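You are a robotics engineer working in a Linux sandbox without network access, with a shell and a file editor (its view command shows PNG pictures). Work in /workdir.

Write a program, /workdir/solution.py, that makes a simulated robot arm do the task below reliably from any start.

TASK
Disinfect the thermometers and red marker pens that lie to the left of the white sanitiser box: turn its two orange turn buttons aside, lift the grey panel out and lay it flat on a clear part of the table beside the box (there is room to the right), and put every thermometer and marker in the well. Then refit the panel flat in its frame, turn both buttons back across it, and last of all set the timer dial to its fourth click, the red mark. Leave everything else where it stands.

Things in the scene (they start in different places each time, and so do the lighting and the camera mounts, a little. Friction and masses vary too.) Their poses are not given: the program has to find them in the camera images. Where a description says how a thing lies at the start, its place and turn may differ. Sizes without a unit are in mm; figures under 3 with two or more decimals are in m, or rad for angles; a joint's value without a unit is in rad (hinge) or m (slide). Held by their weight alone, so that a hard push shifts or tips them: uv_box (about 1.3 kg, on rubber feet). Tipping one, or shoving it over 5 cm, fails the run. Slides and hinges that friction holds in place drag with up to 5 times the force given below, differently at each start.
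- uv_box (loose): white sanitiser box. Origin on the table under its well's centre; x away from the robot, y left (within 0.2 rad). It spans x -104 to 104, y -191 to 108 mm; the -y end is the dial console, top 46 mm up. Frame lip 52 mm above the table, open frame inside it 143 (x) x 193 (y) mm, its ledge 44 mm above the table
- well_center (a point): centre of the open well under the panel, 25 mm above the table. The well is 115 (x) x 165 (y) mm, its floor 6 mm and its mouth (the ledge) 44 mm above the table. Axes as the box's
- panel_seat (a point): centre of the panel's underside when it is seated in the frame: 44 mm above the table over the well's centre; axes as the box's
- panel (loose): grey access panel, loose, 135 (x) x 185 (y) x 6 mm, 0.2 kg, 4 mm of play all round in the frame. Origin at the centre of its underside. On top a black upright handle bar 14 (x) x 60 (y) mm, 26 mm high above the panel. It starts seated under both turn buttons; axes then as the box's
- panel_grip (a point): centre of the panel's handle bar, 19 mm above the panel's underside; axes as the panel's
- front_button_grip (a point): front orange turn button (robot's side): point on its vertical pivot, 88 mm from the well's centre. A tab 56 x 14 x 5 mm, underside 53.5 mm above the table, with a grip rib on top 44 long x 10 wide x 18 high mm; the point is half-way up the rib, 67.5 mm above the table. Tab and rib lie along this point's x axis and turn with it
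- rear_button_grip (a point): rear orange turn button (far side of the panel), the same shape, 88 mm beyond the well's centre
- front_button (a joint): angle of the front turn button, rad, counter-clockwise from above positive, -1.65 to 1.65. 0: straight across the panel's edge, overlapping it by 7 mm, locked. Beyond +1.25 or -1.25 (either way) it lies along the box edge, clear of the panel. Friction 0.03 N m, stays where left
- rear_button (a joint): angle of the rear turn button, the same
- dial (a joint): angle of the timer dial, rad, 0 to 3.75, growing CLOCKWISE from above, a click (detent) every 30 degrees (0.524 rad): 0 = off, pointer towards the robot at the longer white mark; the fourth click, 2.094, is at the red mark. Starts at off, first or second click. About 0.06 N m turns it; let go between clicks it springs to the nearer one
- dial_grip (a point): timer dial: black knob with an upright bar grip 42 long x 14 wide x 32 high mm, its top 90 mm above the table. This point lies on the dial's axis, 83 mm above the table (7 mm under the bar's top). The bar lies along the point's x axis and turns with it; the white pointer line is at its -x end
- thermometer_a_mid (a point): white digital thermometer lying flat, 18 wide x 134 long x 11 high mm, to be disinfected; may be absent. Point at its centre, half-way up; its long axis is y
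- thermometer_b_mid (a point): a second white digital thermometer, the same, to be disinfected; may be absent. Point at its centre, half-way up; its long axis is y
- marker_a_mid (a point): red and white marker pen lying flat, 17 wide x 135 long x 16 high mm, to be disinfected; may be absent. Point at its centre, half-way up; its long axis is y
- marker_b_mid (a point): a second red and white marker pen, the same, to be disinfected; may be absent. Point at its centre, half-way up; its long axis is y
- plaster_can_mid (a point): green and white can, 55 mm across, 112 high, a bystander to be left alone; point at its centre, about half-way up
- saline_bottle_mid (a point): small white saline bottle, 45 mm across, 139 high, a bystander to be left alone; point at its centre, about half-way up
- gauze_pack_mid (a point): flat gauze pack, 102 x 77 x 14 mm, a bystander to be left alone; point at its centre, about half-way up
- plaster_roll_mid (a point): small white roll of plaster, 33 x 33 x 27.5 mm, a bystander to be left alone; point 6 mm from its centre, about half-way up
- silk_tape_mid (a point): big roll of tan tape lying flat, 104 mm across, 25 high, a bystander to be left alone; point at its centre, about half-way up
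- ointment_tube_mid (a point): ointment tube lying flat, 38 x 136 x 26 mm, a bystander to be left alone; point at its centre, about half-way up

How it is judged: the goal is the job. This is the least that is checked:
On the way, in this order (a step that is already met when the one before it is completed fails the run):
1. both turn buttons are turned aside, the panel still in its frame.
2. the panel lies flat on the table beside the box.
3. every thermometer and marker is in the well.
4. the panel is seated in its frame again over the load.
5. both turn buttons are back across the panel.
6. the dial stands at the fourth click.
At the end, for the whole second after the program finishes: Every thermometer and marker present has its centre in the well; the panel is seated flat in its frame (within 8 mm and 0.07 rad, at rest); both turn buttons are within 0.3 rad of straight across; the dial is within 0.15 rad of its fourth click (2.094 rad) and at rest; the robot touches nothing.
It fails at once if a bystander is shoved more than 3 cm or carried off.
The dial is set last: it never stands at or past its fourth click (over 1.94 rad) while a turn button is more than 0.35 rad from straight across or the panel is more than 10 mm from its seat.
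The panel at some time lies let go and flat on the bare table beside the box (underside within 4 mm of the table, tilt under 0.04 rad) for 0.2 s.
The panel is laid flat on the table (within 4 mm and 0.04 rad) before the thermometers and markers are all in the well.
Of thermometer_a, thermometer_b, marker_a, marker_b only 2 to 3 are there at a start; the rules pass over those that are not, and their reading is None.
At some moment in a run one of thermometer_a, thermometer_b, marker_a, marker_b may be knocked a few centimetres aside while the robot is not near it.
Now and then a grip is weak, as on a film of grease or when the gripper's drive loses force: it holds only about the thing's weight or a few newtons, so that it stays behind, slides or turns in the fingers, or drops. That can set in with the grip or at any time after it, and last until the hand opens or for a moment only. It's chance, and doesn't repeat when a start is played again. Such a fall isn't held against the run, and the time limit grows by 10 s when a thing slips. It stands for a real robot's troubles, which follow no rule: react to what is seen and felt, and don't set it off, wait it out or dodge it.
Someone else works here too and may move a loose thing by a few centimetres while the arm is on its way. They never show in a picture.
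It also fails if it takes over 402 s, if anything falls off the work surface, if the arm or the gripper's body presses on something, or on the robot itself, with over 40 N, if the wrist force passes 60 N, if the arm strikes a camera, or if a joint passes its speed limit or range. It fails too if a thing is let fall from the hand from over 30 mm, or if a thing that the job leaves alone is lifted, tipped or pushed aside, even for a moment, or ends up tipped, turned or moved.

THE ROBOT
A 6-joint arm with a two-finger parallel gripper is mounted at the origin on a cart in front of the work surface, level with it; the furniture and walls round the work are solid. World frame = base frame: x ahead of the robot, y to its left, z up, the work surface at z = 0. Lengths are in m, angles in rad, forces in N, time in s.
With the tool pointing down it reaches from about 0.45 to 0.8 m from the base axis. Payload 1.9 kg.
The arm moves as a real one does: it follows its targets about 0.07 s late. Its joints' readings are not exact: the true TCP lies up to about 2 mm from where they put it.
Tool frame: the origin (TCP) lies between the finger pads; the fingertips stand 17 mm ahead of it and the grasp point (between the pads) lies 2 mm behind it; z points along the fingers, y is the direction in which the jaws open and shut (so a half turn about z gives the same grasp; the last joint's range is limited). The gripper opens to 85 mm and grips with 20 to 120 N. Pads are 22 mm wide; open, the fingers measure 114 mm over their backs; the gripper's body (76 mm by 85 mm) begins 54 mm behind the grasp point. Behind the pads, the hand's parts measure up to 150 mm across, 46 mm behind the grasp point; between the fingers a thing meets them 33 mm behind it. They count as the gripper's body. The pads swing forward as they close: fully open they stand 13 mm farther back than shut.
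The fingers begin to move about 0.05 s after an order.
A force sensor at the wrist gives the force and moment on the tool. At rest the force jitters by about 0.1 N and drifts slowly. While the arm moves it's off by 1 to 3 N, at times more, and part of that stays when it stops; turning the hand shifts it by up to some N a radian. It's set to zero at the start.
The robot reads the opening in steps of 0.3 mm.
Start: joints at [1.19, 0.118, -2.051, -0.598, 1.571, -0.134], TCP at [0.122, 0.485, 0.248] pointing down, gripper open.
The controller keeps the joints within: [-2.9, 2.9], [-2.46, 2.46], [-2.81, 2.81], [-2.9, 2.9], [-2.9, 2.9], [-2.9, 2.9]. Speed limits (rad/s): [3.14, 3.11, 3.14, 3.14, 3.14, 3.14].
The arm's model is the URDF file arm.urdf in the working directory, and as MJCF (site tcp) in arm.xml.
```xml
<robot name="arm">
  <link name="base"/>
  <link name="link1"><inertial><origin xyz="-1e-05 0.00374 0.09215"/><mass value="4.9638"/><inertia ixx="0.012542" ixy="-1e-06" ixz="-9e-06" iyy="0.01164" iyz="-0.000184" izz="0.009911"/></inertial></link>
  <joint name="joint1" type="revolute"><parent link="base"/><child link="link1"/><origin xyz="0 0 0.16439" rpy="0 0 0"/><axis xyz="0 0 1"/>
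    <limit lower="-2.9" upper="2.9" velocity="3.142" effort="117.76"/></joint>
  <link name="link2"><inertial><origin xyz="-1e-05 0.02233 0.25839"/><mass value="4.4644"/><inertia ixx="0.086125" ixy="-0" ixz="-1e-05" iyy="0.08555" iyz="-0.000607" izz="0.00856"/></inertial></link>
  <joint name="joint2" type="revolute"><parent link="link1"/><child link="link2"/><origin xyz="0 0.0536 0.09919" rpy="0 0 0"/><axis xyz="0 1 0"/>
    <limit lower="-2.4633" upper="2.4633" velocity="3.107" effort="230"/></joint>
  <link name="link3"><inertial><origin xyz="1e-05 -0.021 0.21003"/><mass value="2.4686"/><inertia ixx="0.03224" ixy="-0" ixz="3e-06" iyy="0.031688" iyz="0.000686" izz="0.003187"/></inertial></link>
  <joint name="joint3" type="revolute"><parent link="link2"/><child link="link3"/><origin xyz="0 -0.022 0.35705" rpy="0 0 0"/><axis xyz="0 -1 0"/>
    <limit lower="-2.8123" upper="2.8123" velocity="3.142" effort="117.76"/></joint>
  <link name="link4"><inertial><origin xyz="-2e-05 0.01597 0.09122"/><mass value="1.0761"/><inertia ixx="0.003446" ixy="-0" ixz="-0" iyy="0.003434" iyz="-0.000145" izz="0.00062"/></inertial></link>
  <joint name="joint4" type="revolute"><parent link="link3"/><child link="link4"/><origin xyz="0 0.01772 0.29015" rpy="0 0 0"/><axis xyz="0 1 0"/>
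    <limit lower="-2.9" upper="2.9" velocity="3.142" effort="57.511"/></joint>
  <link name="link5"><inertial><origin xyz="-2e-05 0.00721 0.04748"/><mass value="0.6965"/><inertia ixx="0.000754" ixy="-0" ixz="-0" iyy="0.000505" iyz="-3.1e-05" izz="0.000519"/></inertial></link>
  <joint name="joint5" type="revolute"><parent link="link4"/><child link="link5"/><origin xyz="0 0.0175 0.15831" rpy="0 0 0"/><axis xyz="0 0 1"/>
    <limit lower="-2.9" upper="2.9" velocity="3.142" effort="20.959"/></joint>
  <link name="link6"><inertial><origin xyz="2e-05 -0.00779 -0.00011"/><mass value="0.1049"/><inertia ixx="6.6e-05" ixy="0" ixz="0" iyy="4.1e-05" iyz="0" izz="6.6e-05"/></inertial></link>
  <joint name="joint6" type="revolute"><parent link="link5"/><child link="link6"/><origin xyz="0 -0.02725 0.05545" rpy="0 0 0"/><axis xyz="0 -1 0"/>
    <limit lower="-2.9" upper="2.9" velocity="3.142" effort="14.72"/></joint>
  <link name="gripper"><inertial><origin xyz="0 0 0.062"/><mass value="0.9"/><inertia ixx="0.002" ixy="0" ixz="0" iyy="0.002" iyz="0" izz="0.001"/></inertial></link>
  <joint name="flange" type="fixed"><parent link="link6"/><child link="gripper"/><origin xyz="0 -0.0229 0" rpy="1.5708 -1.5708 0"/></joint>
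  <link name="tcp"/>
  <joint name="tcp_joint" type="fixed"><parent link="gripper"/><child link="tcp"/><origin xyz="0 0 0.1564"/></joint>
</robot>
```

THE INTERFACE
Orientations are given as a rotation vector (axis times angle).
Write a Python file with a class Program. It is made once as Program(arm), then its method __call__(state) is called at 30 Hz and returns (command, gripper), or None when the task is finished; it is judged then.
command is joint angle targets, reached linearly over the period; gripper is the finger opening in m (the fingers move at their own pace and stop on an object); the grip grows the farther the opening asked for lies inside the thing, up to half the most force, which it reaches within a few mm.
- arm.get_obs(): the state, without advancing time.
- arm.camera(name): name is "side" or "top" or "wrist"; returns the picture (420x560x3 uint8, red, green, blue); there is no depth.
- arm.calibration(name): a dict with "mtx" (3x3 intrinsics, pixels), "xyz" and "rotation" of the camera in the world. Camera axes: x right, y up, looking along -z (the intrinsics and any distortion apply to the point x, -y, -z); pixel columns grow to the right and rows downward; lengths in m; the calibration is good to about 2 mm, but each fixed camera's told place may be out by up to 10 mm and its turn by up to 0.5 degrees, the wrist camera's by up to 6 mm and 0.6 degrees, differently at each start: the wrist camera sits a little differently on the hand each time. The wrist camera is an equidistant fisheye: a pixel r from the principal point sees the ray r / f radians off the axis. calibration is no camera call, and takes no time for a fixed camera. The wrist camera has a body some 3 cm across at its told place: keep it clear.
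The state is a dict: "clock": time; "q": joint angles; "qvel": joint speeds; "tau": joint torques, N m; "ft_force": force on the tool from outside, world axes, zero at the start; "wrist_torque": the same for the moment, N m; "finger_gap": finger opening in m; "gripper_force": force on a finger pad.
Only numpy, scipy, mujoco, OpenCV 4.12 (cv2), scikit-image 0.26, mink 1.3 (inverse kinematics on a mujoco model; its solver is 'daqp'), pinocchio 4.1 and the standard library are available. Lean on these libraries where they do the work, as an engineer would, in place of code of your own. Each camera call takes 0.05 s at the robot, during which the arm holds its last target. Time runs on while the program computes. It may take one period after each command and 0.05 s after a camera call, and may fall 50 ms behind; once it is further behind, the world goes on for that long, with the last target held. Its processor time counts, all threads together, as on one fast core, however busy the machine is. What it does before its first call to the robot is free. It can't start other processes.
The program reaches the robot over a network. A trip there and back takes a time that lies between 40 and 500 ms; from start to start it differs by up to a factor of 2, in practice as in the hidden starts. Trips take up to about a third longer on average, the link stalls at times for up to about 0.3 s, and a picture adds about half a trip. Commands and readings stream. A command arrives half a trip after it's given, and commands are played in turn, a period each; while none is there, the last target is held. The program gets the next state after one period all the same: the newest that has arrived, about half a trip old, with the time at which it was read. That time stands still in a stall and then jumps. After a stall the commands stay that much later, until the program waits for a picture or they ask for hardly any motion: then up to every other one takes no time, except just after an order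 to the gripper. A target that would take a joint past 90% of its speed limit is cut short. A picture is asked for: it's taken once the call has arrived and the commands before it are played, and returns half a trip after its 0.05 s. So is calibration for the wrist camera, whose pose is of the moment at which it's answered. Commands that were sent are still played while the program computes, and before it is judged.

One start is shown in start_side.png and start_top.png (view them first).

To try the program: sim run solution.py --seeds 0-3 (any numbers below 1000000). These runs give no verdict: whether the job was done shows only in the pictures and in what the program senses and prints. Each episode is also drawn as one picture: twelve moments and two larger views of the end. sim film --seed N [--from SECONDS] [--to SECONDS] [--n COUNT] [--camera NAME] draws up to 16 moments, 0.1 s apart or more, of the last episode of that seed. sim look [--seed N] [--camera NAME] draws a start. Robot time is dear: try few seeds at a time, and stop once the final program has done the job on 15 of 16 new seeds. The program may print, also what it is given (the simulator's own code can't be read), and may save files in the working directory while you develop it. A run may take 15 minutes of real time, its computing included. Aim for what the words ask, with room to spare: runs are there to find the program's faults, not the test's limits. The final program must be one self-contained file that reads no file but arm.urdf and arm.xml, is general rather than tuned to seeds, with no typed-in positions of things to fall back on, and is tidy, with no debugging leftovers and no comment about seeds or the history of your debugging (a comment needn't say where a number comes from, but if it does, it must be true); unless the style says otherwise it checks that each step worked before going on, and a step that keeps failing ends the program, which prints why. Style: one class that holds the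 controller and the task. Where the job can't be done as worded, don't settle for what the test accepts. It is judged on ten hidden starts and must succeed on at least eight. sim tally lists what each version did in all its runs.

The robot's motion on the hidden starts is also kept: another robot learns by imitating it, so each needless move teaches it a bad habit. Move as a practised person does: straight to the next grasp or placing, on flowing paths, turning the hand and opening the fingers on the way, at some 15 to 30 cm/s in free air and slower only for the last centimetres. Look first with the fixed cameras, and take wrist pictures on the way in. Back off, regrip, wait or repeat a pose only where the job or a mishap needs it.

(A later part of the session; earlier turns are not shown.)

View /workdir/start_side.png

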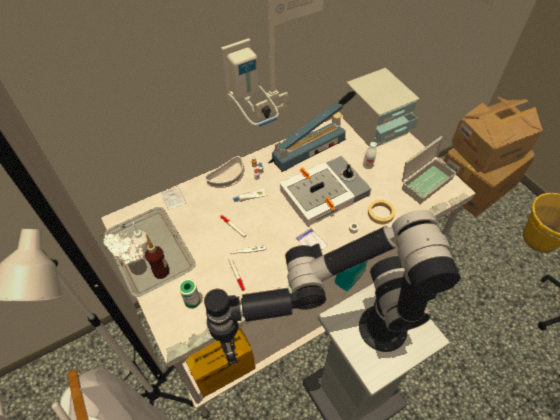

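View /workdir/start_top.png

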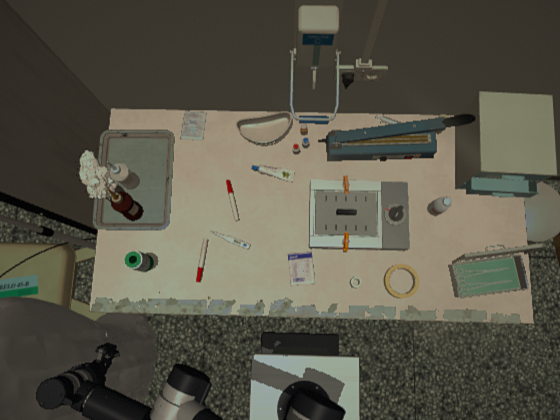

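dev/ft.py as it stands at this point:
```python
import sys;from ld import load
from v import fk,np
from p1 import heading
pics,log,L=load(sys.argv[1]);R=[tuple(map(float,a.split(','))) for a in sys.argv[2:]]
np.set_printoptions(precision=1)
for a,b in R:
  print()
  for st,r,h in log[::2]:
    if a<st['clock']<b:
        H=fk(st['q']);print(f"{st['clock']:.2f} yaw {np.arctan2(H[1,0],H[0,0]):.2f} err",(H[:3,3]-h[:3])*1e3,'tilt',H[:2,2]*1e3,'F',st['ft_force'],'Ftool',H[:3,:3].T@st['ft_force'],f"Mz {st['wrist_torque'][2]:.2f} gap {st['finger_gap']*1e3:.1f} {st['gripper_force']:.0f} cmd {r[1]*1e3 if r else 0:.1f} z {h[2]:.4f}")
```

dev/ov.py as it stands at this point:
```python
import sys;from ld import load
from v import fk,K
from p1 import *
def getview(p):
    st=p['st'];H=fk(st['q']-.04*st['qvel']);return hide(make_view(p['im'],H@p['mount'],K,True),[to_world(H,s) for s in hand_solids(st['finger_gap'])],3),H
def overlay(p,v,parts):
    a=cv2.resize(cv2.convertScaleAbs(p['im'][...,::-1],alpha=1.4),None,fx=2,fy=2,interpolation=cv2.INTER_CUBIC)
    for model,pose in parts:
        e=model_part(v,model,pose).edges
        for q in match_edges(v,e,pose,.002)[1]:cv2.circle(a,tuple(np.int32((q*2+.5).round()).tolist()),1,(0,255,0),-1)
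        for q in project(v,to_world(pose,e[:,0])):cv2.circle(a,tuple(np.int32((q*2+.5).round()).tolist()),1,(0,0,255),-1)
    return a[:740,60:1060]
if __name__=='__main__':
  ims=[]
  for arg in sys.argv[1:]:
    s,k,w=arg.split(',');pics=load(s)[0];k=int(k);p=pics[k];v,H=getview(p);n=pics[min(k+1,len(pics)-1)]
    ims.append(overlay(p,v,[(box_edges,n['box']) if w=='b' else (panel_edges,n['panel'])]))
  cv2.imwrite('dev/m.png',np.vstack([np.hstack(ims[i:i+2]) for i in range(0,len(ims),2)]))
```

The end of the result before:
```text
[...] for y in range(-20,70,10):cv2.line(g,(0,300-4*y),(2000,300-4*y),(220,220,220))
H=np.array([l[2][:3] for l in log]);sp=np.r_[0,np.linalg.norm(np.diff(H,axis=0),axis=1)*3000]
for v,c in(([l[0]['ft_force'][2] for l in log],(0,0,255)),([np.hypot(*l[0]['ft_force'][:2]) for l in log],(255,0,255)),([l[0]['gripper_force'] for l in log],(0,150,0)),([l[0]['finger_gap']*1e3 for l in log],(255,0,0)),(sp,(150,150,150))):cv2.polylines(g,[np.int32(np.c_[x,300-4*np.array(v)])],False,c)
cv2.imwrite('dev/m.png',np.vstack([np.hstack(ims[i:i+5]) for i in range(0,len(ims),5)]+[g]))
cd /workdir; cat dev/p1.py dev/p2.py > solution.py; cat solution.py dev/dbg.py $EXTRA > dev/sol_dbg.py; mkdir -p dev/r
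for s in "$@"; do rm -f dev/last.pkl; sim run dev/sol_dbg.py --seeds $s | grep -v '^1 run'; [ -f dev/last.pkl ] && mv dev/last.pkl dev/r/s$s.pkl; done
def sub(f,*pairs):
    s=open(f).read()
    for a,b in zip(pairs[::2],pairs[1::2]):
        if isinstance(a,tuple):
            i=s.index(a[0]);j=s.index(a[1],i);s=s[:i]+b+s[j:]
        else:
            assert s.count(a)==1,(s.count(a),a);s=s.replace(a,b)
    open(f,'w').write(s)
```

```bash
cd /workdir && cat -n dev/p1.py | sed -n 304,543p; cat dev/t1.py dev/reg.py dev/ft.py dev/dbg.py; ls dev dev/r; sim tally
```

```bash
cd /workdir && python3 dev/ft.py 103 17.6,19; cat > dev/x.py <<'E'
from ov import *
pics=load(103)[0];p2=load(102)[0]
ims=[pics[k]['im'] for k in (0,1,7,10)]+[p2[0]['im'],p2[1]['im']]
cv2.imwrite('dev/m.png',np.vstack([np.hstack(ims[:3]),np.hstack(ims[3:])])[...,::-1])
import glob
for f in sorted(glob.glob('dev/r/s*.pkl')):
    s=f[7:-4];P=load(s)[0]
    print(s,[tuple(np.percentile(p['im'][60:360:3,100:460:3].reshape(-1,3),0.5,axis=0).astype(int).tolist()) for p in P[:11:2]])
E
python3 dev/x.py
```

View /workdir/dev/m.png

```text
   304	    k, i, j = np.unravel_index(scores.argmax(), scores.shape)
   305	    return pose @ flat_pose((i - n) * step, (j - n) * step, 0, turns[k]), scores.max()
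   306	
   307	
   308	def match_edges(view, edges, pose, reach):
   309	    """Model points, the picture's edges near them with their normals, and the number in sight."""
   310	    offsets = np.linspace(-reach, reach, 25)
   311	    points, normals = to_world(pose, edges[:, 0]), edges[:, 1] @ pose[:3, :3].T
   312	    lines = points[:, None] + offsets[:, None] * normals[:, None]
   313	    pixel = np.linalg.norm(points - view.pose[:3, 3], axis=1, keepdims=True) / view.mtx[0, 0]
   314	    across = (normals * pixel)[:, None]
   315	    rise = sample(view, view.grey, lines + across) - sample(view, view.grey, lines - across)
   316	    in_sight = np.isfinite(rise).all(1)
   317	    rise = ndimage.gaussian_filter1d(np.nan_to_num(rise), 1.5)
   318	    peak = (rise * (1 - 0.4 * (offsets / reach) ** 2)).argmax(1)
   319	    rows = np.flatnonzero(in_sight & (rise.max(1) > 0.015) & (peak > 0) & (peak < 24))
   320	    found = lines[rows, peak[rows]]
   321	    pixels = project(view, found)
   322	    along = project(view, found + 1e-4 * np.cross(pose[:3, 2], normals[rows])) - pixels
   323	    along /= np.linalg.norm(along, axis=1, keepdims=True)
   324	    return edges[rows, 0], pixels, along[:, ::-1] * (1, -1), in_sight.sum()
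   325	
   326	
   327	def fit(view, parts, camera_play=FIXED, reaches=(0.005, 0.003, 0.002)):
   328	    """Refine the parts' poses, and perhaps the camera's, against the picture's edges.
   329	
   330	    Returns the parts' poses, the camera's pose, and the share of each part's edges that agree.
   331	    """
   332	    play = np.array([part.play for part in parts] + [camera_play])
   333	    free = play > 0
   334	
   335	    def poses(x):
   336	        shifts = np.zeros_like(play)
   337	        shifts[free] = x * play[free]
   338	        return [thing.pose @ transform(d[:3], d[3:]) for thing, d in zip([*parts, view], shifts)]
   339	
   340	    def errors(x):
   341	        *placed, camera = poses(x)
   342	        seen = view._replace(pose=camera)
   343	        return [np.sum((project(seen, to_world(pose, points)) - pixels) * normals, -1)
   344	                for pose, (points, pixels, normals, _) in zip(placed, matches)]
   345	
   346	    def residuals(x, scale):
   347	        error = np.concatenate(errors(x))
   348	        return np.append(np.sign(error) * scale * np.sqrt(np.log1p((error / scale) ** 2)), x)
   349	
   350	    x = np.zeros(free.sum())
   351	    for reach in reaches:
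   352	        *placed, camera = poses(x)
   353	        matches = [match_edges(view._replace(pose=camera), part.edges, pose, reach)
   354	                   for part, pose in zip(parts, placed)]
   355	        x = least_squares(residuals, x, args=(300 * reach,), max_nfev=15, ftol=1e-4).x
   356	    *placed, camera = poses(x)
   357	    return placed, camera, [np.sum(np.abs(error) < 1.0) / max(match[3], 25)
   358	                            for error, match in zip(errors(x), matches)]
   359	
   360	
   361	# ---------------------------------------------------------------- finding things
   362	
   363	def model_part(view, model, pose, play=STANDING):
   364	    return Part(model(to_local(pose, view.pose[:3, 3])), pose, play)
   365	
   366	
   367	def track(view, model, pose, reach=0.06, turn=0.4):
   368	    """The pose of a thing that stands level at or near a known pose, and how well it fits."""
   369	    (near,), _, (share,) = fit(view, [model_part(view, model, pose)])
   370	    moved, _ = search(view, model_part(view, model, pose).edges, pose, reach,
   371	                      np.arange(-turn, turn + 0.01, 0.04))
   372	    if np.abs(moved - near)[:2, 3].max() > 0.004 or abs(yaw_of(moved) - yaw_of(near)) > 0.04:
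   373	        (moved,), _, (moved_share,) = fit(view, [model_part(view, model, moved)])
   374	        if moved_share > share + 0.05:
   375	            near, share = moved, moved_share
   376	    return flat_pose(*near[:2, 3], pose[2, 3], yaw_of(near)), share
   377	
   378	
   379	def settle_panel(view, expected, play):
   380	    """The panel's pose near the expected one, and how well it fits.
   381	
   382	    One picture tells height and tilt poorly, so they stay as expected unless they clearly differ.
   383	    """
   384	    (level,), _, (level_share,) = fit(view, [model_part(view, panel_edges, expected,
   385	                                                        play * (1, 1, 1, 0, 0, 1))])
   386	    (free,), _, (share,) = fit(view, [model_part(view, panel_edges, level, play)])
   387	    if tilt_of(np.linalg.inv(expected) @ free) > 0.03 and share > level_share + 0.09:
   388	        return free, share
   389	    rise = to_local(expected, level[:3, 3])[2]
   390	    if abs(rise) < 0.003:
   391	        level = level @ transform((0, 0, -rise))
   392	    return level, max(share, level_share)
   393	
   394	
   395	def find_fallen_panel(view, near):
   396	    """The pose of a panel that lies anyhow near a given pose, and how well it fits."""
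   397	    tilts = [(0, 0), (0, -0.25), (0, 0.25)] + [(a, 0) for a in (-0.55, -0.35, -0.17, 0.17, 0.35)]
   398	    guesses = []
   399	    for z, tilt in itertools.product((0.0, 0.025, 0.05, 0.075), tilts):
   400	        if z > 0 or not any(tilt):
   401	            pose = flat_pose(*near[:2, 3], z, yaw_of(near)) @ transform((0, 0, 0), (*tilt, 0))
   402	            guesses.append(search(view, model_part(view, panel_edges, pose).edges, pose, 0.13,
   403	                                  np.linspace(-0.6, 0.6, 17), 0.003))
   404	    fits = []
   405	    for pose, _ in sorted(guesses, key=lambda guess: -guess[1])[:6]:
   406	        (pose,), _, (share,) = fit(view, [model_part(view, panel_edges, pose, LOOSE)],
   407	                                   reaches=(0.008, 0.006, 0.004, 0.003, 0.002))
   408	        fits.append((pose, share))
   409	    return max(fits, key=lambda found: found[1])
   410	
   411	
   412	def find_box(view):
   413	    """The box's pose in a fixed camera's picture, from its pair of orange buttons; or None."""
   414	    spots = [on_plane(view, blob.mean(0), 0.066) for blob in blobs(colour_mask(view, "orange"), 20)]
   415	    best, best_share = None, 0.3
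   416	    for front, rear in itertools.permutations(spots, 2):
   417	        dx, dy, _ = rear - front
   418	        if abs(np.hypot(dx, dy) - 0.176) < 0.015 and abs(np.arctan2(dy, dx)) < 0.45:
   419	            guess = flat_pose(*(front + rear)[:2] / 2, 0, np.arctan2(dy, dx))
   420	            (pose,), _, (share,) = fit(view, [model_part(view, box_edges, guess)],
   421	                                       reaches=(0.007, 0.005))
   422	            if share > best_share:
   423	                best, best_share = flat_pose(*pose[:2, 3], 0, yaw_of(pose)), share
   424	    return best
   425	
   426	
   427	def peak_angle(angles, scores):
   428	    """The middle of the highest peak of a score over a full turn."""
   429	    scores = ndimage.gaussian_filter1d(scores, 3, mode="wrap")
   430	    return angles[scores.argmax()], scores.max()
   431	
   432	
   433	def seen_mean(values):
   434	    """Row means over what is not hidden; 0 where little is in sight."""
   435	    count = np.isfinite(values).sum(-1)
   436	    return np.nansum(values, -1) / np.maximum(count, 1) * (count >= 0.3 * values.shape[-1])
   437	
   438	
   439	def button_angle(view, box, name, expected):
   440	    """A turn button's angle, or None when it cannot be seen."""
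   441	    pivot = box @ transform((*BUTTONS[name], 0))
   442	    grid = plane_grid((-0.045, 0.045, -0.045, 0.045), 0.066, 0.001)
   443	    points = to_world(pivot, grid)
   444	    orange = sample(view, np.float32(colour_mask(view, "orange")), points) > 0.5
   445	    in_sight = np.isfinite(sample(view, view.grey, points))
   446	    if orange.sum() < 200:
   447	        return None
   448	    seen = angle = bar_shape(grid[orange]).angle
   449	    eye = to_local(pivot, view.pose[:3, 3])
   450	    solids = (lattice((-0.028, 0.028), (-0.007, 0.007), (0.0535, 0.0585)),
   451	              lattice((-0.021, 0.021), (-0.005, 0.005), (0.0585, RIB_TOP)))
   452	    for _ in range(4):   # perspective skews the outline: turn the model until it looks the same
   453	        drawn = np.zeros(orange.shape, np.uint8)
   454	        for solid in solids:
   455	            corners = to_world(flat_pose(0, 0, 0, angle), solid)
   456	            corners = eye + (corners - eye) * (0.066 - eye[2]) / (corners[:, 2:] - eye[2])
   457	            cells = np.int32(((corners - grid[0, 0]) * 1000).round())[:, 1::-1].copy()
   458	            cv2.fillConvexPoly(drawn, cv2.convexHull(cells), 1)
   459	        if in_sight[drawn > 0].mean() < 0.55:
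   460	            return None
   461	        angle += half_turn_near(seen - bar_shape(grid[(drawn > 0) & in_sight]).angle, 0)
   462	    return half_turn_near(angle, expected)
   463	
   464	
   465	def dial_angle(view, box):
   466	    """The dial's angle from its white pointer line, or None when it cannot be seen."""
   467	    angles = np.radians(np.arange(-60, 300, 2))
   468	    lines = [turned(lattice(np.linspace(-0.017, -0.005, 7), (y,), (DIAL_TOP,)), -angles)
   469	             for y in (-0.0035, 0, 0.0035)]
   470	    peaks = []
   471	    for shift in lattice((-0.0012, 0, 0.0012), (-0.0012, 0, 0.0012), (0,)) + (*DIAL, 0):
   472	        left, line, right = (sample(view, view.grey, to_world(box, p + shift)) for p in lines)
   473	        peaks.append(peak_angle(angles, seen_mean(line - np.maximum(left, right))))
   474	    angle, contrast = max(peaks, key=lambda peak: peak[1])
   475	    if contrast < 0.12:
   476	        return None
   477	    pointer = inverted(rim((-0.011, 0), (0.0085, 0.0015), DIAL_TOP, 0.0015))
   478	    (pose,), _, _ = fit(view, [Part(pointer, box @ flat_pose(*DIAL, 0, -angle), STANDING)],
   479	                        reaches=(0.003, 0.002))
   480	    return half_turn_near(yaw_of(box) - yaw_of(pose), angle)
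   481	
   482	
   483	def in_full_sight(view, blob):
   484	    """Whether a blob touches neither the picture's border nor a hidden part."""
   485	    around = (blob[:, None] + [(-2, 0), (2, 0), (0, -2), (0, 2)]).reshape(-1, 2)
   486	    return (around.min() >= 0 and (around.max(0) < view.grey.shape[::-1]).all()
   487	            and np.isfinite(view.grey[around[:, 1], around[:, 0]]).all())
   488	
   489	
   490	def is_label_of(label, cap):
   491	    """Whether one red bar lies to another as the label on a rolled marker does to its cap."""
   492	    along, across, _ = np.abs(to_local(flat_pose(*cap.centre, cap.angle), label.centre))
   493	    return (0.042 < along < 0.085 and across < 0.013
   494	            and abs(half_turn_near(label.angle - cap.angle, 0)) < 0.25
   495	            and (label.length * cap.width > 1.1 * cap.length * label.width
   496	                 or label.width < 0.6 * cap.width))
   497	
   498	
   499	def barrel_axis(view, cap, doubt):
   500	    """A marker's axis, from the straight sides of the barrel that run on from one end of its cap."""
   501	    angles = cap.angle + np.add.outer((0, np.pi), np.linspace(-doubt, doubt, 9)).ravel()
   502	    strip = lattice(np.linspace(-0.082, -0.028, 16), np.linspace(-0.012, 0.012, 13), (0,))
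   503	    colours = sample(view, view.rgb, cap.centre + turned(strip, angles)).reshape(-1, 16, 13, 3)
   504	    steps = np.ma.masked_invalid(np.diff(np.log(colours), axis=2))
   505	    contrast = np.linalg.norm(np.ma.median(steps, axis=1).filled(0), axis=-1)
   506	    return heading(angles[np.argmax(contrast[:, :5].max(1) * contrast[:, -5:].max(1))])
   507	
   508	
   509	def find_markers(view, floor):
   510	    """Markers, by their red caps."""
   511	    found = blobs(colour_mask(view, "red"), 80 if view.fisheye else 12)
   512	    patches = [on_plane(view, blob, floor + 0.008) for blob in found]
   513	    bars = [bar_shape(patch) for patch in patches]
   514	    items = []
   515	    for blob, patch, cap in zip(found, patches, bars):
   516	        if not 0.007 < cap.width < 0.022 or any(is_label_of(cap, bar) for bar in bars):
   517	            continue
   518	        if not view.fisheye:
   519	            flanks = to_world(flat_pose(*cap.centre, cap.angle),
   520	                              [lattice((-0.01, 0, 0.01), (-0.015, 0.015), (0,))])
   521	            if seen_mean(sample(view, view.rgb, flanks)[..., 1])[0] < 0.27:
   522	                continue                       # a reddish patch on some broad, dark thing
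   523	            if 0.095 < cap.length < 0.14:      # cap and label blurred into one
   524	                items.append(Item("marker", cap.centre, heading(cap.angle)))
   525	        if not (max(0.031, 2.2 * cap.width) < cap.length < np.clip(4.4 * cap.width, 0.053, 0.064)):
   526	            continue
   527	        whole = in_full_sight(view, blob)
   528	        axis = barrel_axis(view, cap, 0.04 if view.fisheye and whole else 0.12)
   529	        along, across = (patch - cap.centre) @ axis, np.cross(patch - cap.centre, axis)[:, 2]
   530	        label = next((bar for bar in bars if is_label_of(bar, cap)), None)
   531	        if label is not None:
   532	            axis = axis * np.sign((cap.centre - label.centre) @ axis)
   533	        elif view.fisheye and np.mean(along * across ** 2) > 0.08 * along.std() * across.var():
   534	            if not whole:
   535	                continue
   536	            axis = -axis                       # a cap narrows towards its free end
   537	        centre = cap.centre - MARK_AHEAD["marker"] * axis
   538	        if not whole:
   539	            centre += (((patch - cap.centre) @ axis).min() + 0.023) * axis
   540	        items.append(Item("marker", centre, axis))
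   541	    return items
   542	
   543	
import sys,pickle,time;sys.path.insert(0,'dev')
from p1 import *
S=pickle.load(open('dev/starts.pkl','rb'));ims=[]
for s in sorted(S):
    t=[time.process_time()]
    top,side=[make_view(S[s][c][0],transform(S[s][c][1]['xyz'],S[s][c][1]['rotation']),S[s][c][1]['mtx'],False) for c in('top','side')]
    box=find_box(top);b2=find_box(side);t.append(time.process_time())
    if b2 is not None: side=aligned(side,b2,box)
    items=find_items(top);can=find_can(top);t.append(time.process_time());bo=find_bottle([top,side],box);t.append(time.process_time());oh=find_overhangs([top,side]);spot=find_clear_spot(top,side,box,bo,items,oh);room=spot is not None;t.append(time.process_time())
    print(s,b2 is not None,''.join(i.kind[0] for i in items),''.join(i.kind[0] for i in find_items(side)),can is not None,round(float(room),3),[np.round(button_angle(top,box,n,0) or 9,2).item() for n in BUTTONS],np.diff(t).round(2))
    g=plane_grid((.26,.86,-.62,.58),0,.002)[::-1,::-1];im=np.uint8(np.nan_to_num(sample(top,top.rgb,g)*190).clip(0,255))[...,::-1].copy()
    px=lambda p:(int((g[0,0,1]-p[1])/.002),int((g[0,0,0]-p[0])/.002))
    for i in items: a,b=item_ends(i);cv2.line(im,px(a),px(b),(255,0,0) if i.kind[0]=='t' else (0,160,0))
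    for p in oh:cv2.circle(im,px(p),0,(0,255,255))
    cv2.circle(im,px(bo),11,(0,0,255))
    if can is not None:cv2.circle(im,px(can),14,(0,0,255))
    for P,m,h in((spot,0,PANEL_HALF),(box,BOX_MID,BOX_HALF)):
        if P is not None: cv2.polylines(im,[np.array([px(to_world(P,[*(m+h*k),0])) for k in((1,1),(1,-1),(-1,-1),(-1,1))])],True,(255,0,255))
    cv2.putText(im,str(s),(5,20),0,.7,(0,255,255),2);ims.append(im)
ims=[cv2.resize(i,(500,250),interpolation=cv2.INTER_AREA) for i in ims]
for k in range(2):cv2.imwrite(f'dev/m{k}.png',np.vstack([np.hstack(ims[i:i+4]) for i in range(k*24,k*24+24,4)]))
cv2.imwrite('dev/m0.png',np.vstack([np.hstack([ims[s] for s in r]) for r in((2,10,11,14),(19,21,23,25),(43,44,45,46),(5,8,28,42),(0,20,32,39))]))
import sys;sys.path.insert(0,'dev')
from v import *
# approximate calibration of the look pictures, by registration to a calibrated one
out={}
for s in range(8):
    d=pickle.load(open(f'dev/d0/s{s}.pkl','rb'));out[s]={c:d[c] for c in('top','side')}
sift=cv2.SIFT_create(contrastThreshold=.015)
def feat(im):
    k,f=sift.detectAndCompute(cv2.cvtColor(im,cv2.COLOR_RGB2GRAY),None);return np.array([p.pt for p in k]),f
for cam in('top','side'):
  refs=[]
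  for r in (0,):
    im,c=out[r][cam];uv,f=feat(im);d=R.from_rotvec(c['rotation']).apply(np.c_[uv,np.ones(len(uv))]@np.linalg.inv(c['mtx']).T*[1,-1,-1]);P=c['xyz']+d*((.015-c['xyz'][2])/d[:,2])[:,None]
    ok=(P[:,0]>.27)&(P[:,0]<.94)&(abs(P[:,1])<.68);P=P[ok];f0=f[ok]
  for s in range(8,48):
    im=cv2.imread(f'dev/L/{cam}{s}.png')[...,::-1].copy();uv,f=feat(im)
    mm=[a for a,b in cv2.BFMatcher().knnMatch(f0,f,2) if a.distance<.8*b.distance];A=P[[a.queryIdx for a in mm]];B=uv[[a.trainIdx for a in mm]]
    def e(x):
        p=(A-x[:3])@R.from_rotvec(x[3:]).as_matrix()*[1,-1,-1];return np.r_[(p[:,:2]/p[:,2:]*c['mtx'][0,0]+c['mtx'][:2,2]-B).ravel(),(x[:3]-c['xyz'])/.03]
    x=least_squares(e,np.r_[c['xyz'],c['rotation']],loss='soft_l1').x;r=least_squares(e,x,loss='cauchy')
    out.setdefault(s,{})[cam]=(im,dict(mtx=c['mtx'],xyz=r.x[:3],rotation=r.x[3:]));print(len(mm),np.median(abs(r.fun)).round(1),end='; ')
pickle.dump(out,open('dev/starts.pkl','wb'))
from o import ortho
for f,a in(('m',8),('m2',28)):
    ims=[cv2.resize(ortho(*out[s]['top'])[100:,100:1300],None,fx=.4,fy=.4,interpolation=cv2.INTER_AREA) for s in range(a,a+20)]
    cv2.imwrite(f'dev/{f}.png',np.vstack([np.hstack(ims[i:i+4]) for i in range(0,20,4)]))
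import sys;from ld import load
from v import fk,np
from p1 import heading
pics,log,L=load(sys.argv[1]);R=[tuple(map(float,a.split(','))) for a in sys.argv[2:]]
np.set_printoptions(precision=1)
for a,b in R:
  print()
  for st,r,h in log[::2]:
    if a<st['clock']<b:
        H=fk(st['q']);print(f"{st['clock']:.2f} yaw {np.arctan2(H[1,0],H[0,0]):.2f} err",(H[:3,3]-h[:3])*1e3,'tilt',H[:2,2]*1e3,'F',st['ft_force'],'Ftool',H[:3,:3].T@st['ft_force'],f"Mz {st['wrist_torque'][2]:.2f} gap {st['finger_gap']*1e3:.1f} {st['gripper_force']:.0f} cmd {r[1]*1e3 if r else 0:.1f} z {h[2]:.4f}")


import pickle as _pk, time as _tm
np.set_printoptions(precision=4,suppress=True,linewidth=200)
_fit=fit
_L=[]
class _Arm:
    def __init__(s,a,p): s.a=a;s.p=p
    def get_obs(s): return s.a.get_obs()
    def calibration(s,n): return s.a.calibration(n)
    def camera(s,n):
        im=s.a.camera(n);p=s.p;st=s.a.get_obs()
        p.pics.append(dict(name=n,im=im,st=st,qc=p.commanded.q,mount=p.mount,box=p.box,panel=p.panel,top=None if p.top is None else (p.top.pose,p.top.mtx)));_L.append(f"{st['clock']:.1f} pic{len(p.pics)-1} {n} hand {p.hand[:4]} qerr {np.abs(st['q']-p.commanded.q).max():.4f}");return im
def _wrap(name,fmt):
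    f=globals()[name]
    def g(*a,**k):
        r=f(*a,**k);_L.append(f'      {name} {fmt(r,a)}');return r
    globals()[name]=g
_wrap('fit',lambda r,a:[f"n{len(pt.edges)} {np.r_[p[:3,3],yaw_of(p),tilt_of(p)]} {s:.2f}" for p,s,pt in zip(r[0],r[2],a[1])])
_wrap('button_angle',lambda r,a:(a[2],r and round(float(r),3)));_wrap('dial_angle',lambda r,a:r)
_wrap('find_items',lambda r,a:[f'{i.kind[0]} {i.centre} {i.axis[:2]}' for i in r])
_P=Program
class Program(_P):
    def __init__(s,arm): super().__init__(_Arm(arm,s));s.pics=[];s.log=[];_L.clear();s.f=open('dev/last.pkl','wb');s.n=0
    def __call__(s,st):
        r=None
        try:
            r=super().__call__(st);s.log.append((st,r,s.hand));return r
        finally:
            _pk.dump((s.pics[s.n:],s.log,_L),s.f);s.f.flush();s.n=len(s.pics);s.log=[];_L.clear()
dev:
L
a.py
b.py
cal.py
d0
d1
dbg.py
e.py
ed.py
f.png
fi.py
ft.py
go.sh
inj.sh
ld.py
m.png
m0.png
m1.png
m2.png
o.py
ov.py
p1.py
p2.py
probe0.py
probe1.py
r
reg.py
show.py
sol_dbg.py
starts.pkl
t1.py
t2.py
t3.py
v.py
x_inj.py
x_ramp.py

dev/r:
s0.pkl
s1.pkl
s100.pkl
s101.pkl
s102.pkl
s103.pkl
s19.pkl
s2.pkl
s20.pkl
s24.pkl
s24a.pkl
s25.pkl
s29.pkl
s4.pkl
s44.pkl
s5.pkl
s6.pkl
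s7.pkl
s9.pkl
versions 1-3: 13 runs
version 4, dev/sol_dbg.py: 1 runs, on seeds 0; peak wrist force 60 N, highest fall 2 mm, largest shift of a thing to be left alone 0 mm
version 5, dev/sol_dbg.py: 1 runs, on seeds 0; peak wrist force 61 N, highest fall 4 mm, largest shift of a thing to be left alone 0 mm
version 6, dev/sol_dbg.py: 4 runs, on seeds 1-2,4,6; peak wrist force 38 N, highest fall 7 mm, largest shift of a thing to be left alone 0 mm
version 7, dev/sol_dbg.py: 1 runs, on seeds 1; peak wrist force 8 N, highest fall 0 mm, largest shift of a thing to be left alone 0 mm
version 8, dev/sol_dbg.py: 6 runs, on seeds 2,5,7,20,25,44; peak wrist force 71 N, highest fall 6 mm, largest shift of a thing to be left alone 0 mm
version 9, dev/sol_dbg.py: 2 runs, on seeds 25,44; peak wrist force 16 N, highest fall 6 mm, largest shift of a thing to be left alone 0 mm
version 10, dev/sol_dbg.py: 1 runs, on seeds 9; peak wrist force 22 N, highest fall 34 mm, largest shift of a thing to be left alone 0 mm
version 11, dev/sol_dbg.py: 1 runs, on seeds 19; peak wrist force 13 N, highest fall 47 mm, largest shift of a thing to be left alone 0 mm
version 12, dev/sol_dbg.py: 1 runs, on seeds 24; peak wrist force 10 N, highest fall 29 mm, largest shift of a thing to be left alone 0 mm
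version 13, dev/sol_dbg.py: 1 runs, on seeds 29; peak wrist force 13 N, highest fall 56 mm, largest shift of a thing to be left alone 0 mm
version 14, dev/sol_dbg.py: 1 runs, on seeds 24; peak wrist force 12 N, highest fall 37 mm, largest shift of a thing to be left alone 0 mm
version 15, dev/sol_dbg.py: 4 runs, on seeds 100-103; peak wrist force 62 N, highest fall 6 mm, largest shift of a thing to be left alone 0 mm
The program as it stands hasn't run.
```

```text

17.62 yaw -1.43 err [ -6.9 132.   -0.8] tilt [-1.3  0.6] F [-0.4  0.  -3.5] Ftool [-0.1  0.4  3.5] Mz -0.02 gap 12.9 61 cmd 0.0 z 0.1890
17.67 yaw -1.43 err [ -7.2 138.9  -1. ] tilt [-1.6  0.7] F [ 0.2 -0.4 -3.7] Ftool [ 0.4 -0.2  3.7] Mz -0.02 gap 12.9 61 cmd 0.0 z 0.1890
17.73 yaw -1.43 err [ -7.1 138.9  -1. ] tilt [-1.5  0.8] F [-0.3  0.5 -2.8] Ftool [-0.5  0.2  2.8] Mz -0.02 gap 12.9 61 cmd 0.0 z 0.1890
17.83 yaw -1.43 err [ -6.5 129.2   1.4] tilt [-1.4  0.8] F [-1.5  0.4 -3. ] Ftool [-0.6  1.4  3. ] Mz -0.01 gap 12.9 61 cmd 0.0 z 0.1866
17.91 yaw -1.43 err [ -6.2 124.5   8.1] tilt [-1.4  0.8] F [-1.3  1.1 -3.2] Ftool [-1.3  1.2  3.2] Mz -0.02 gap 12.9 61 cmd 0.0 z 0.1799
17.98 yaw -1.42 err [ -5.8 117.9  19.6] tilt [-1.5  0.9] F [-0.7 -0.8 -3.1] Ftool [0.7 0.8 3.1] Mz -0.01 gap 12.9 61 cmd 0.0 z 0.1684
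17.99 yaw -1.42 err [ -5.9 120.6  35.4] tilt [-1.5  0.9] F [-0.9 -1.6 -2.5] Ftool [1.4 1.1 2.5] Mz -0.02 gap 12.9 61 cmd 0.0 z 0.1526
18.06 yaw -1.42 err [ -5.1 104.7  53.6] tilt [-1.5  1. ] F [ 0.   0.2 -2.5] Ftool [-0.2 -0.   2.5] Mz -0.00 gap 12.9 61 cmd 0.0 z 0.1344
18.15 yaw -1.42 err [-3.9 79.3 72.2] tilt [-1.5  1.1] F [-1.5 -0.6 -2.1] Ftool [0.4 1.5 2.1] Mz -0.01 gap 12.9 61 cmd 0.0 z 0.1157
18.15 yaw -1.42 err [-3.9 79.3 90.6] tilt [-1.5  1.1] F [-1.5 -0.6 -2.1] Ftool [0.4 1.5 2.1] Mz -0.01 gap 12.9 61 cmd 0.0 z 0.0973
18.15 yaw -1.42 err [ -3.9  79.3 107.3] tilt [-1.5  1.1] F [-1.5 -0.6 -2.1] Ftool [0.4 1.5 2.1] Mz -0.01 gap 12.9 61 cmd 0.0 z 0.0807
18.15 yaw -1.42 err [ -3.9  79.3 120.5] tilt [-1.5  1.1] F [-1.5 -0.6 -2.1] Ftool [0.4 1.5 2.1] Mz -0.01 gap 12.9 61 cmd 0.0 z 0.0675
18.43 yaw -1.42 err [ -0.7  13.2 111.4] tilt [-1.3  1. ] F [ 0.2 -0.9 -0.8] Ftool [ 0.9 -0.1  0.8] Mz -0.02 gap 12.9 61 cmd 0.0 z 0.0584
18.50 yaw -1.42 err [ -1.9   8.  104.1] tilt [-7.2  6.3] F [-0.8 -1.5 -5.5] Ftool [1.4 1.  5.5] Mz -0.00 gap 12.9 61 cmd 0.0 z 0.0533
18.57 yaw -1.42 err [ -2.2   7.9 103.6] tilt [-9.3  8.3] F [-0.7  0.4 -2.8] Ftool [-0.5  0.6  2.8] Mz -0.01 gap 12.9 61 cmd 0.0 z 0.0514
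18.62 yaw -1.42 err [  0.    5.1 103.4] tilt [ 0.3 -0.3] F [-0.8  0.3  1.3] Ftool [-0.4  0.7 -1.3] Mz -0.01 gap 12.9 61 cmd 0.0 z 0.0510
18.69 yaw -1.42 err [ 2.4  0.5 92.1] tilt [ 8.5 -8.2] F [-9.5  0.9  5.4] Ftool [-2.2  9.2 -5.5] Mz -0.68 gap 12.9 62 cmd 0.0 z 0.0510
18.72 yaw -1.42 err [ 2.5 -0.5 85.3] tilt [ 8.9 -8.7] F [-9.6  0.1  4.8] Ftool [-1.5  9.5 -4.9] Mz -0.69 gap 12.9 62 cmd 13.6 z 0.0510
0 [(23, 17, 14), (20, 21, 22), (20, 20, 21), (23, 23, 24), (19, 20, 21), (19, 20, 21)]
1 [(19, 13, 10), (23, 23, 24), (24, 25, 25), (24, 24, 24), (21, 21, 22), (20, 21, 21)]
100 [(45, 43, 39), (25, 25, 25), (31, 31, 30), (30, 30, 30), (22, 21, 21), (21, 21, 21)]
101 [(21, 16, 13), (17, 17, 18), (17, 17, 18), (19, 19, 20), (15, 15, 16), (15, 16, 16)]
102 [(36, 31, 28), (23, 23, 24), (23, 23, 24), (25, 25, 26), (22, 22, 23)]
103 [(19, 15, 11), (18, 19, 20), (19, 20, 22), (21, 22, 24), (16, 17, 18), (17, 18, 18)]
19 [(22, 28, 24), (21, 21, 22), (20, 20, 21), (23, 22, 23), (22, 21, 22), (18, 18, 19)]
2 [(16, 12, 9), (17, 17, 18), (17, 17, 18), (21, 21, 22), (16, 16, 17), (17, 17, 18)]
20 [(27, 20, 16), (21, 20, 21), (25, 26, 26), (28, 28, 29), (25, 26, 26), (23, 23, 24)]
24 [(14, 12, 10), (15, 15, 16), (16, 17, 17), (18, 18, 19), (15, 16, 16), (14, 14, 15)]
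24a [(14, 12, 10), (15, 15, 16), (16, 16, 17), (18, 18, 19), (15, 16, 17), (14, 14, 15)]
25 [(43, 36, 32), (21, 21, 22), (20, 20, 20), (19, 19, 20), (20, 20, 20), (20, 21, 21)]
29 [(23, 18, 12), (18, 18, 18), (17, 17, 17), (18, 18, 19), (16, 16, 16), (16, 16, 16)]
4 [(18, 15, 13), (21, 22, 23), (24, 25, 26), (24, 24, 25), (22, 23, 23), (22, 22, 23)]
44 [(20, 15, 11), (20, 20, 21), (21, 20, 21), (22, 22, 23), (21, 21, 22), (19, 19, 20)]
5 [(18, 17, 12), (18, 18, 19), (19, 19, 19), (19, 19, 20), (20, 20, 20), (16, 17, 18)]
6 [(29, 26, 24), (15, 15, 16), (15, 15, 16), (15, 15, 16), (14, 14, 15), (14, 15, 16)]
7 [(15, 11, 8), (16, 16, 17), (16, 16, 16), (17, 16, 17), (15, 15, 16), (15, 15, 16)]
9 [(15, 13, 10), (26, 26, 27), (27, 27, 27), (26, 26, 27), (19, 19, 19), (20, 20, 21)]
```

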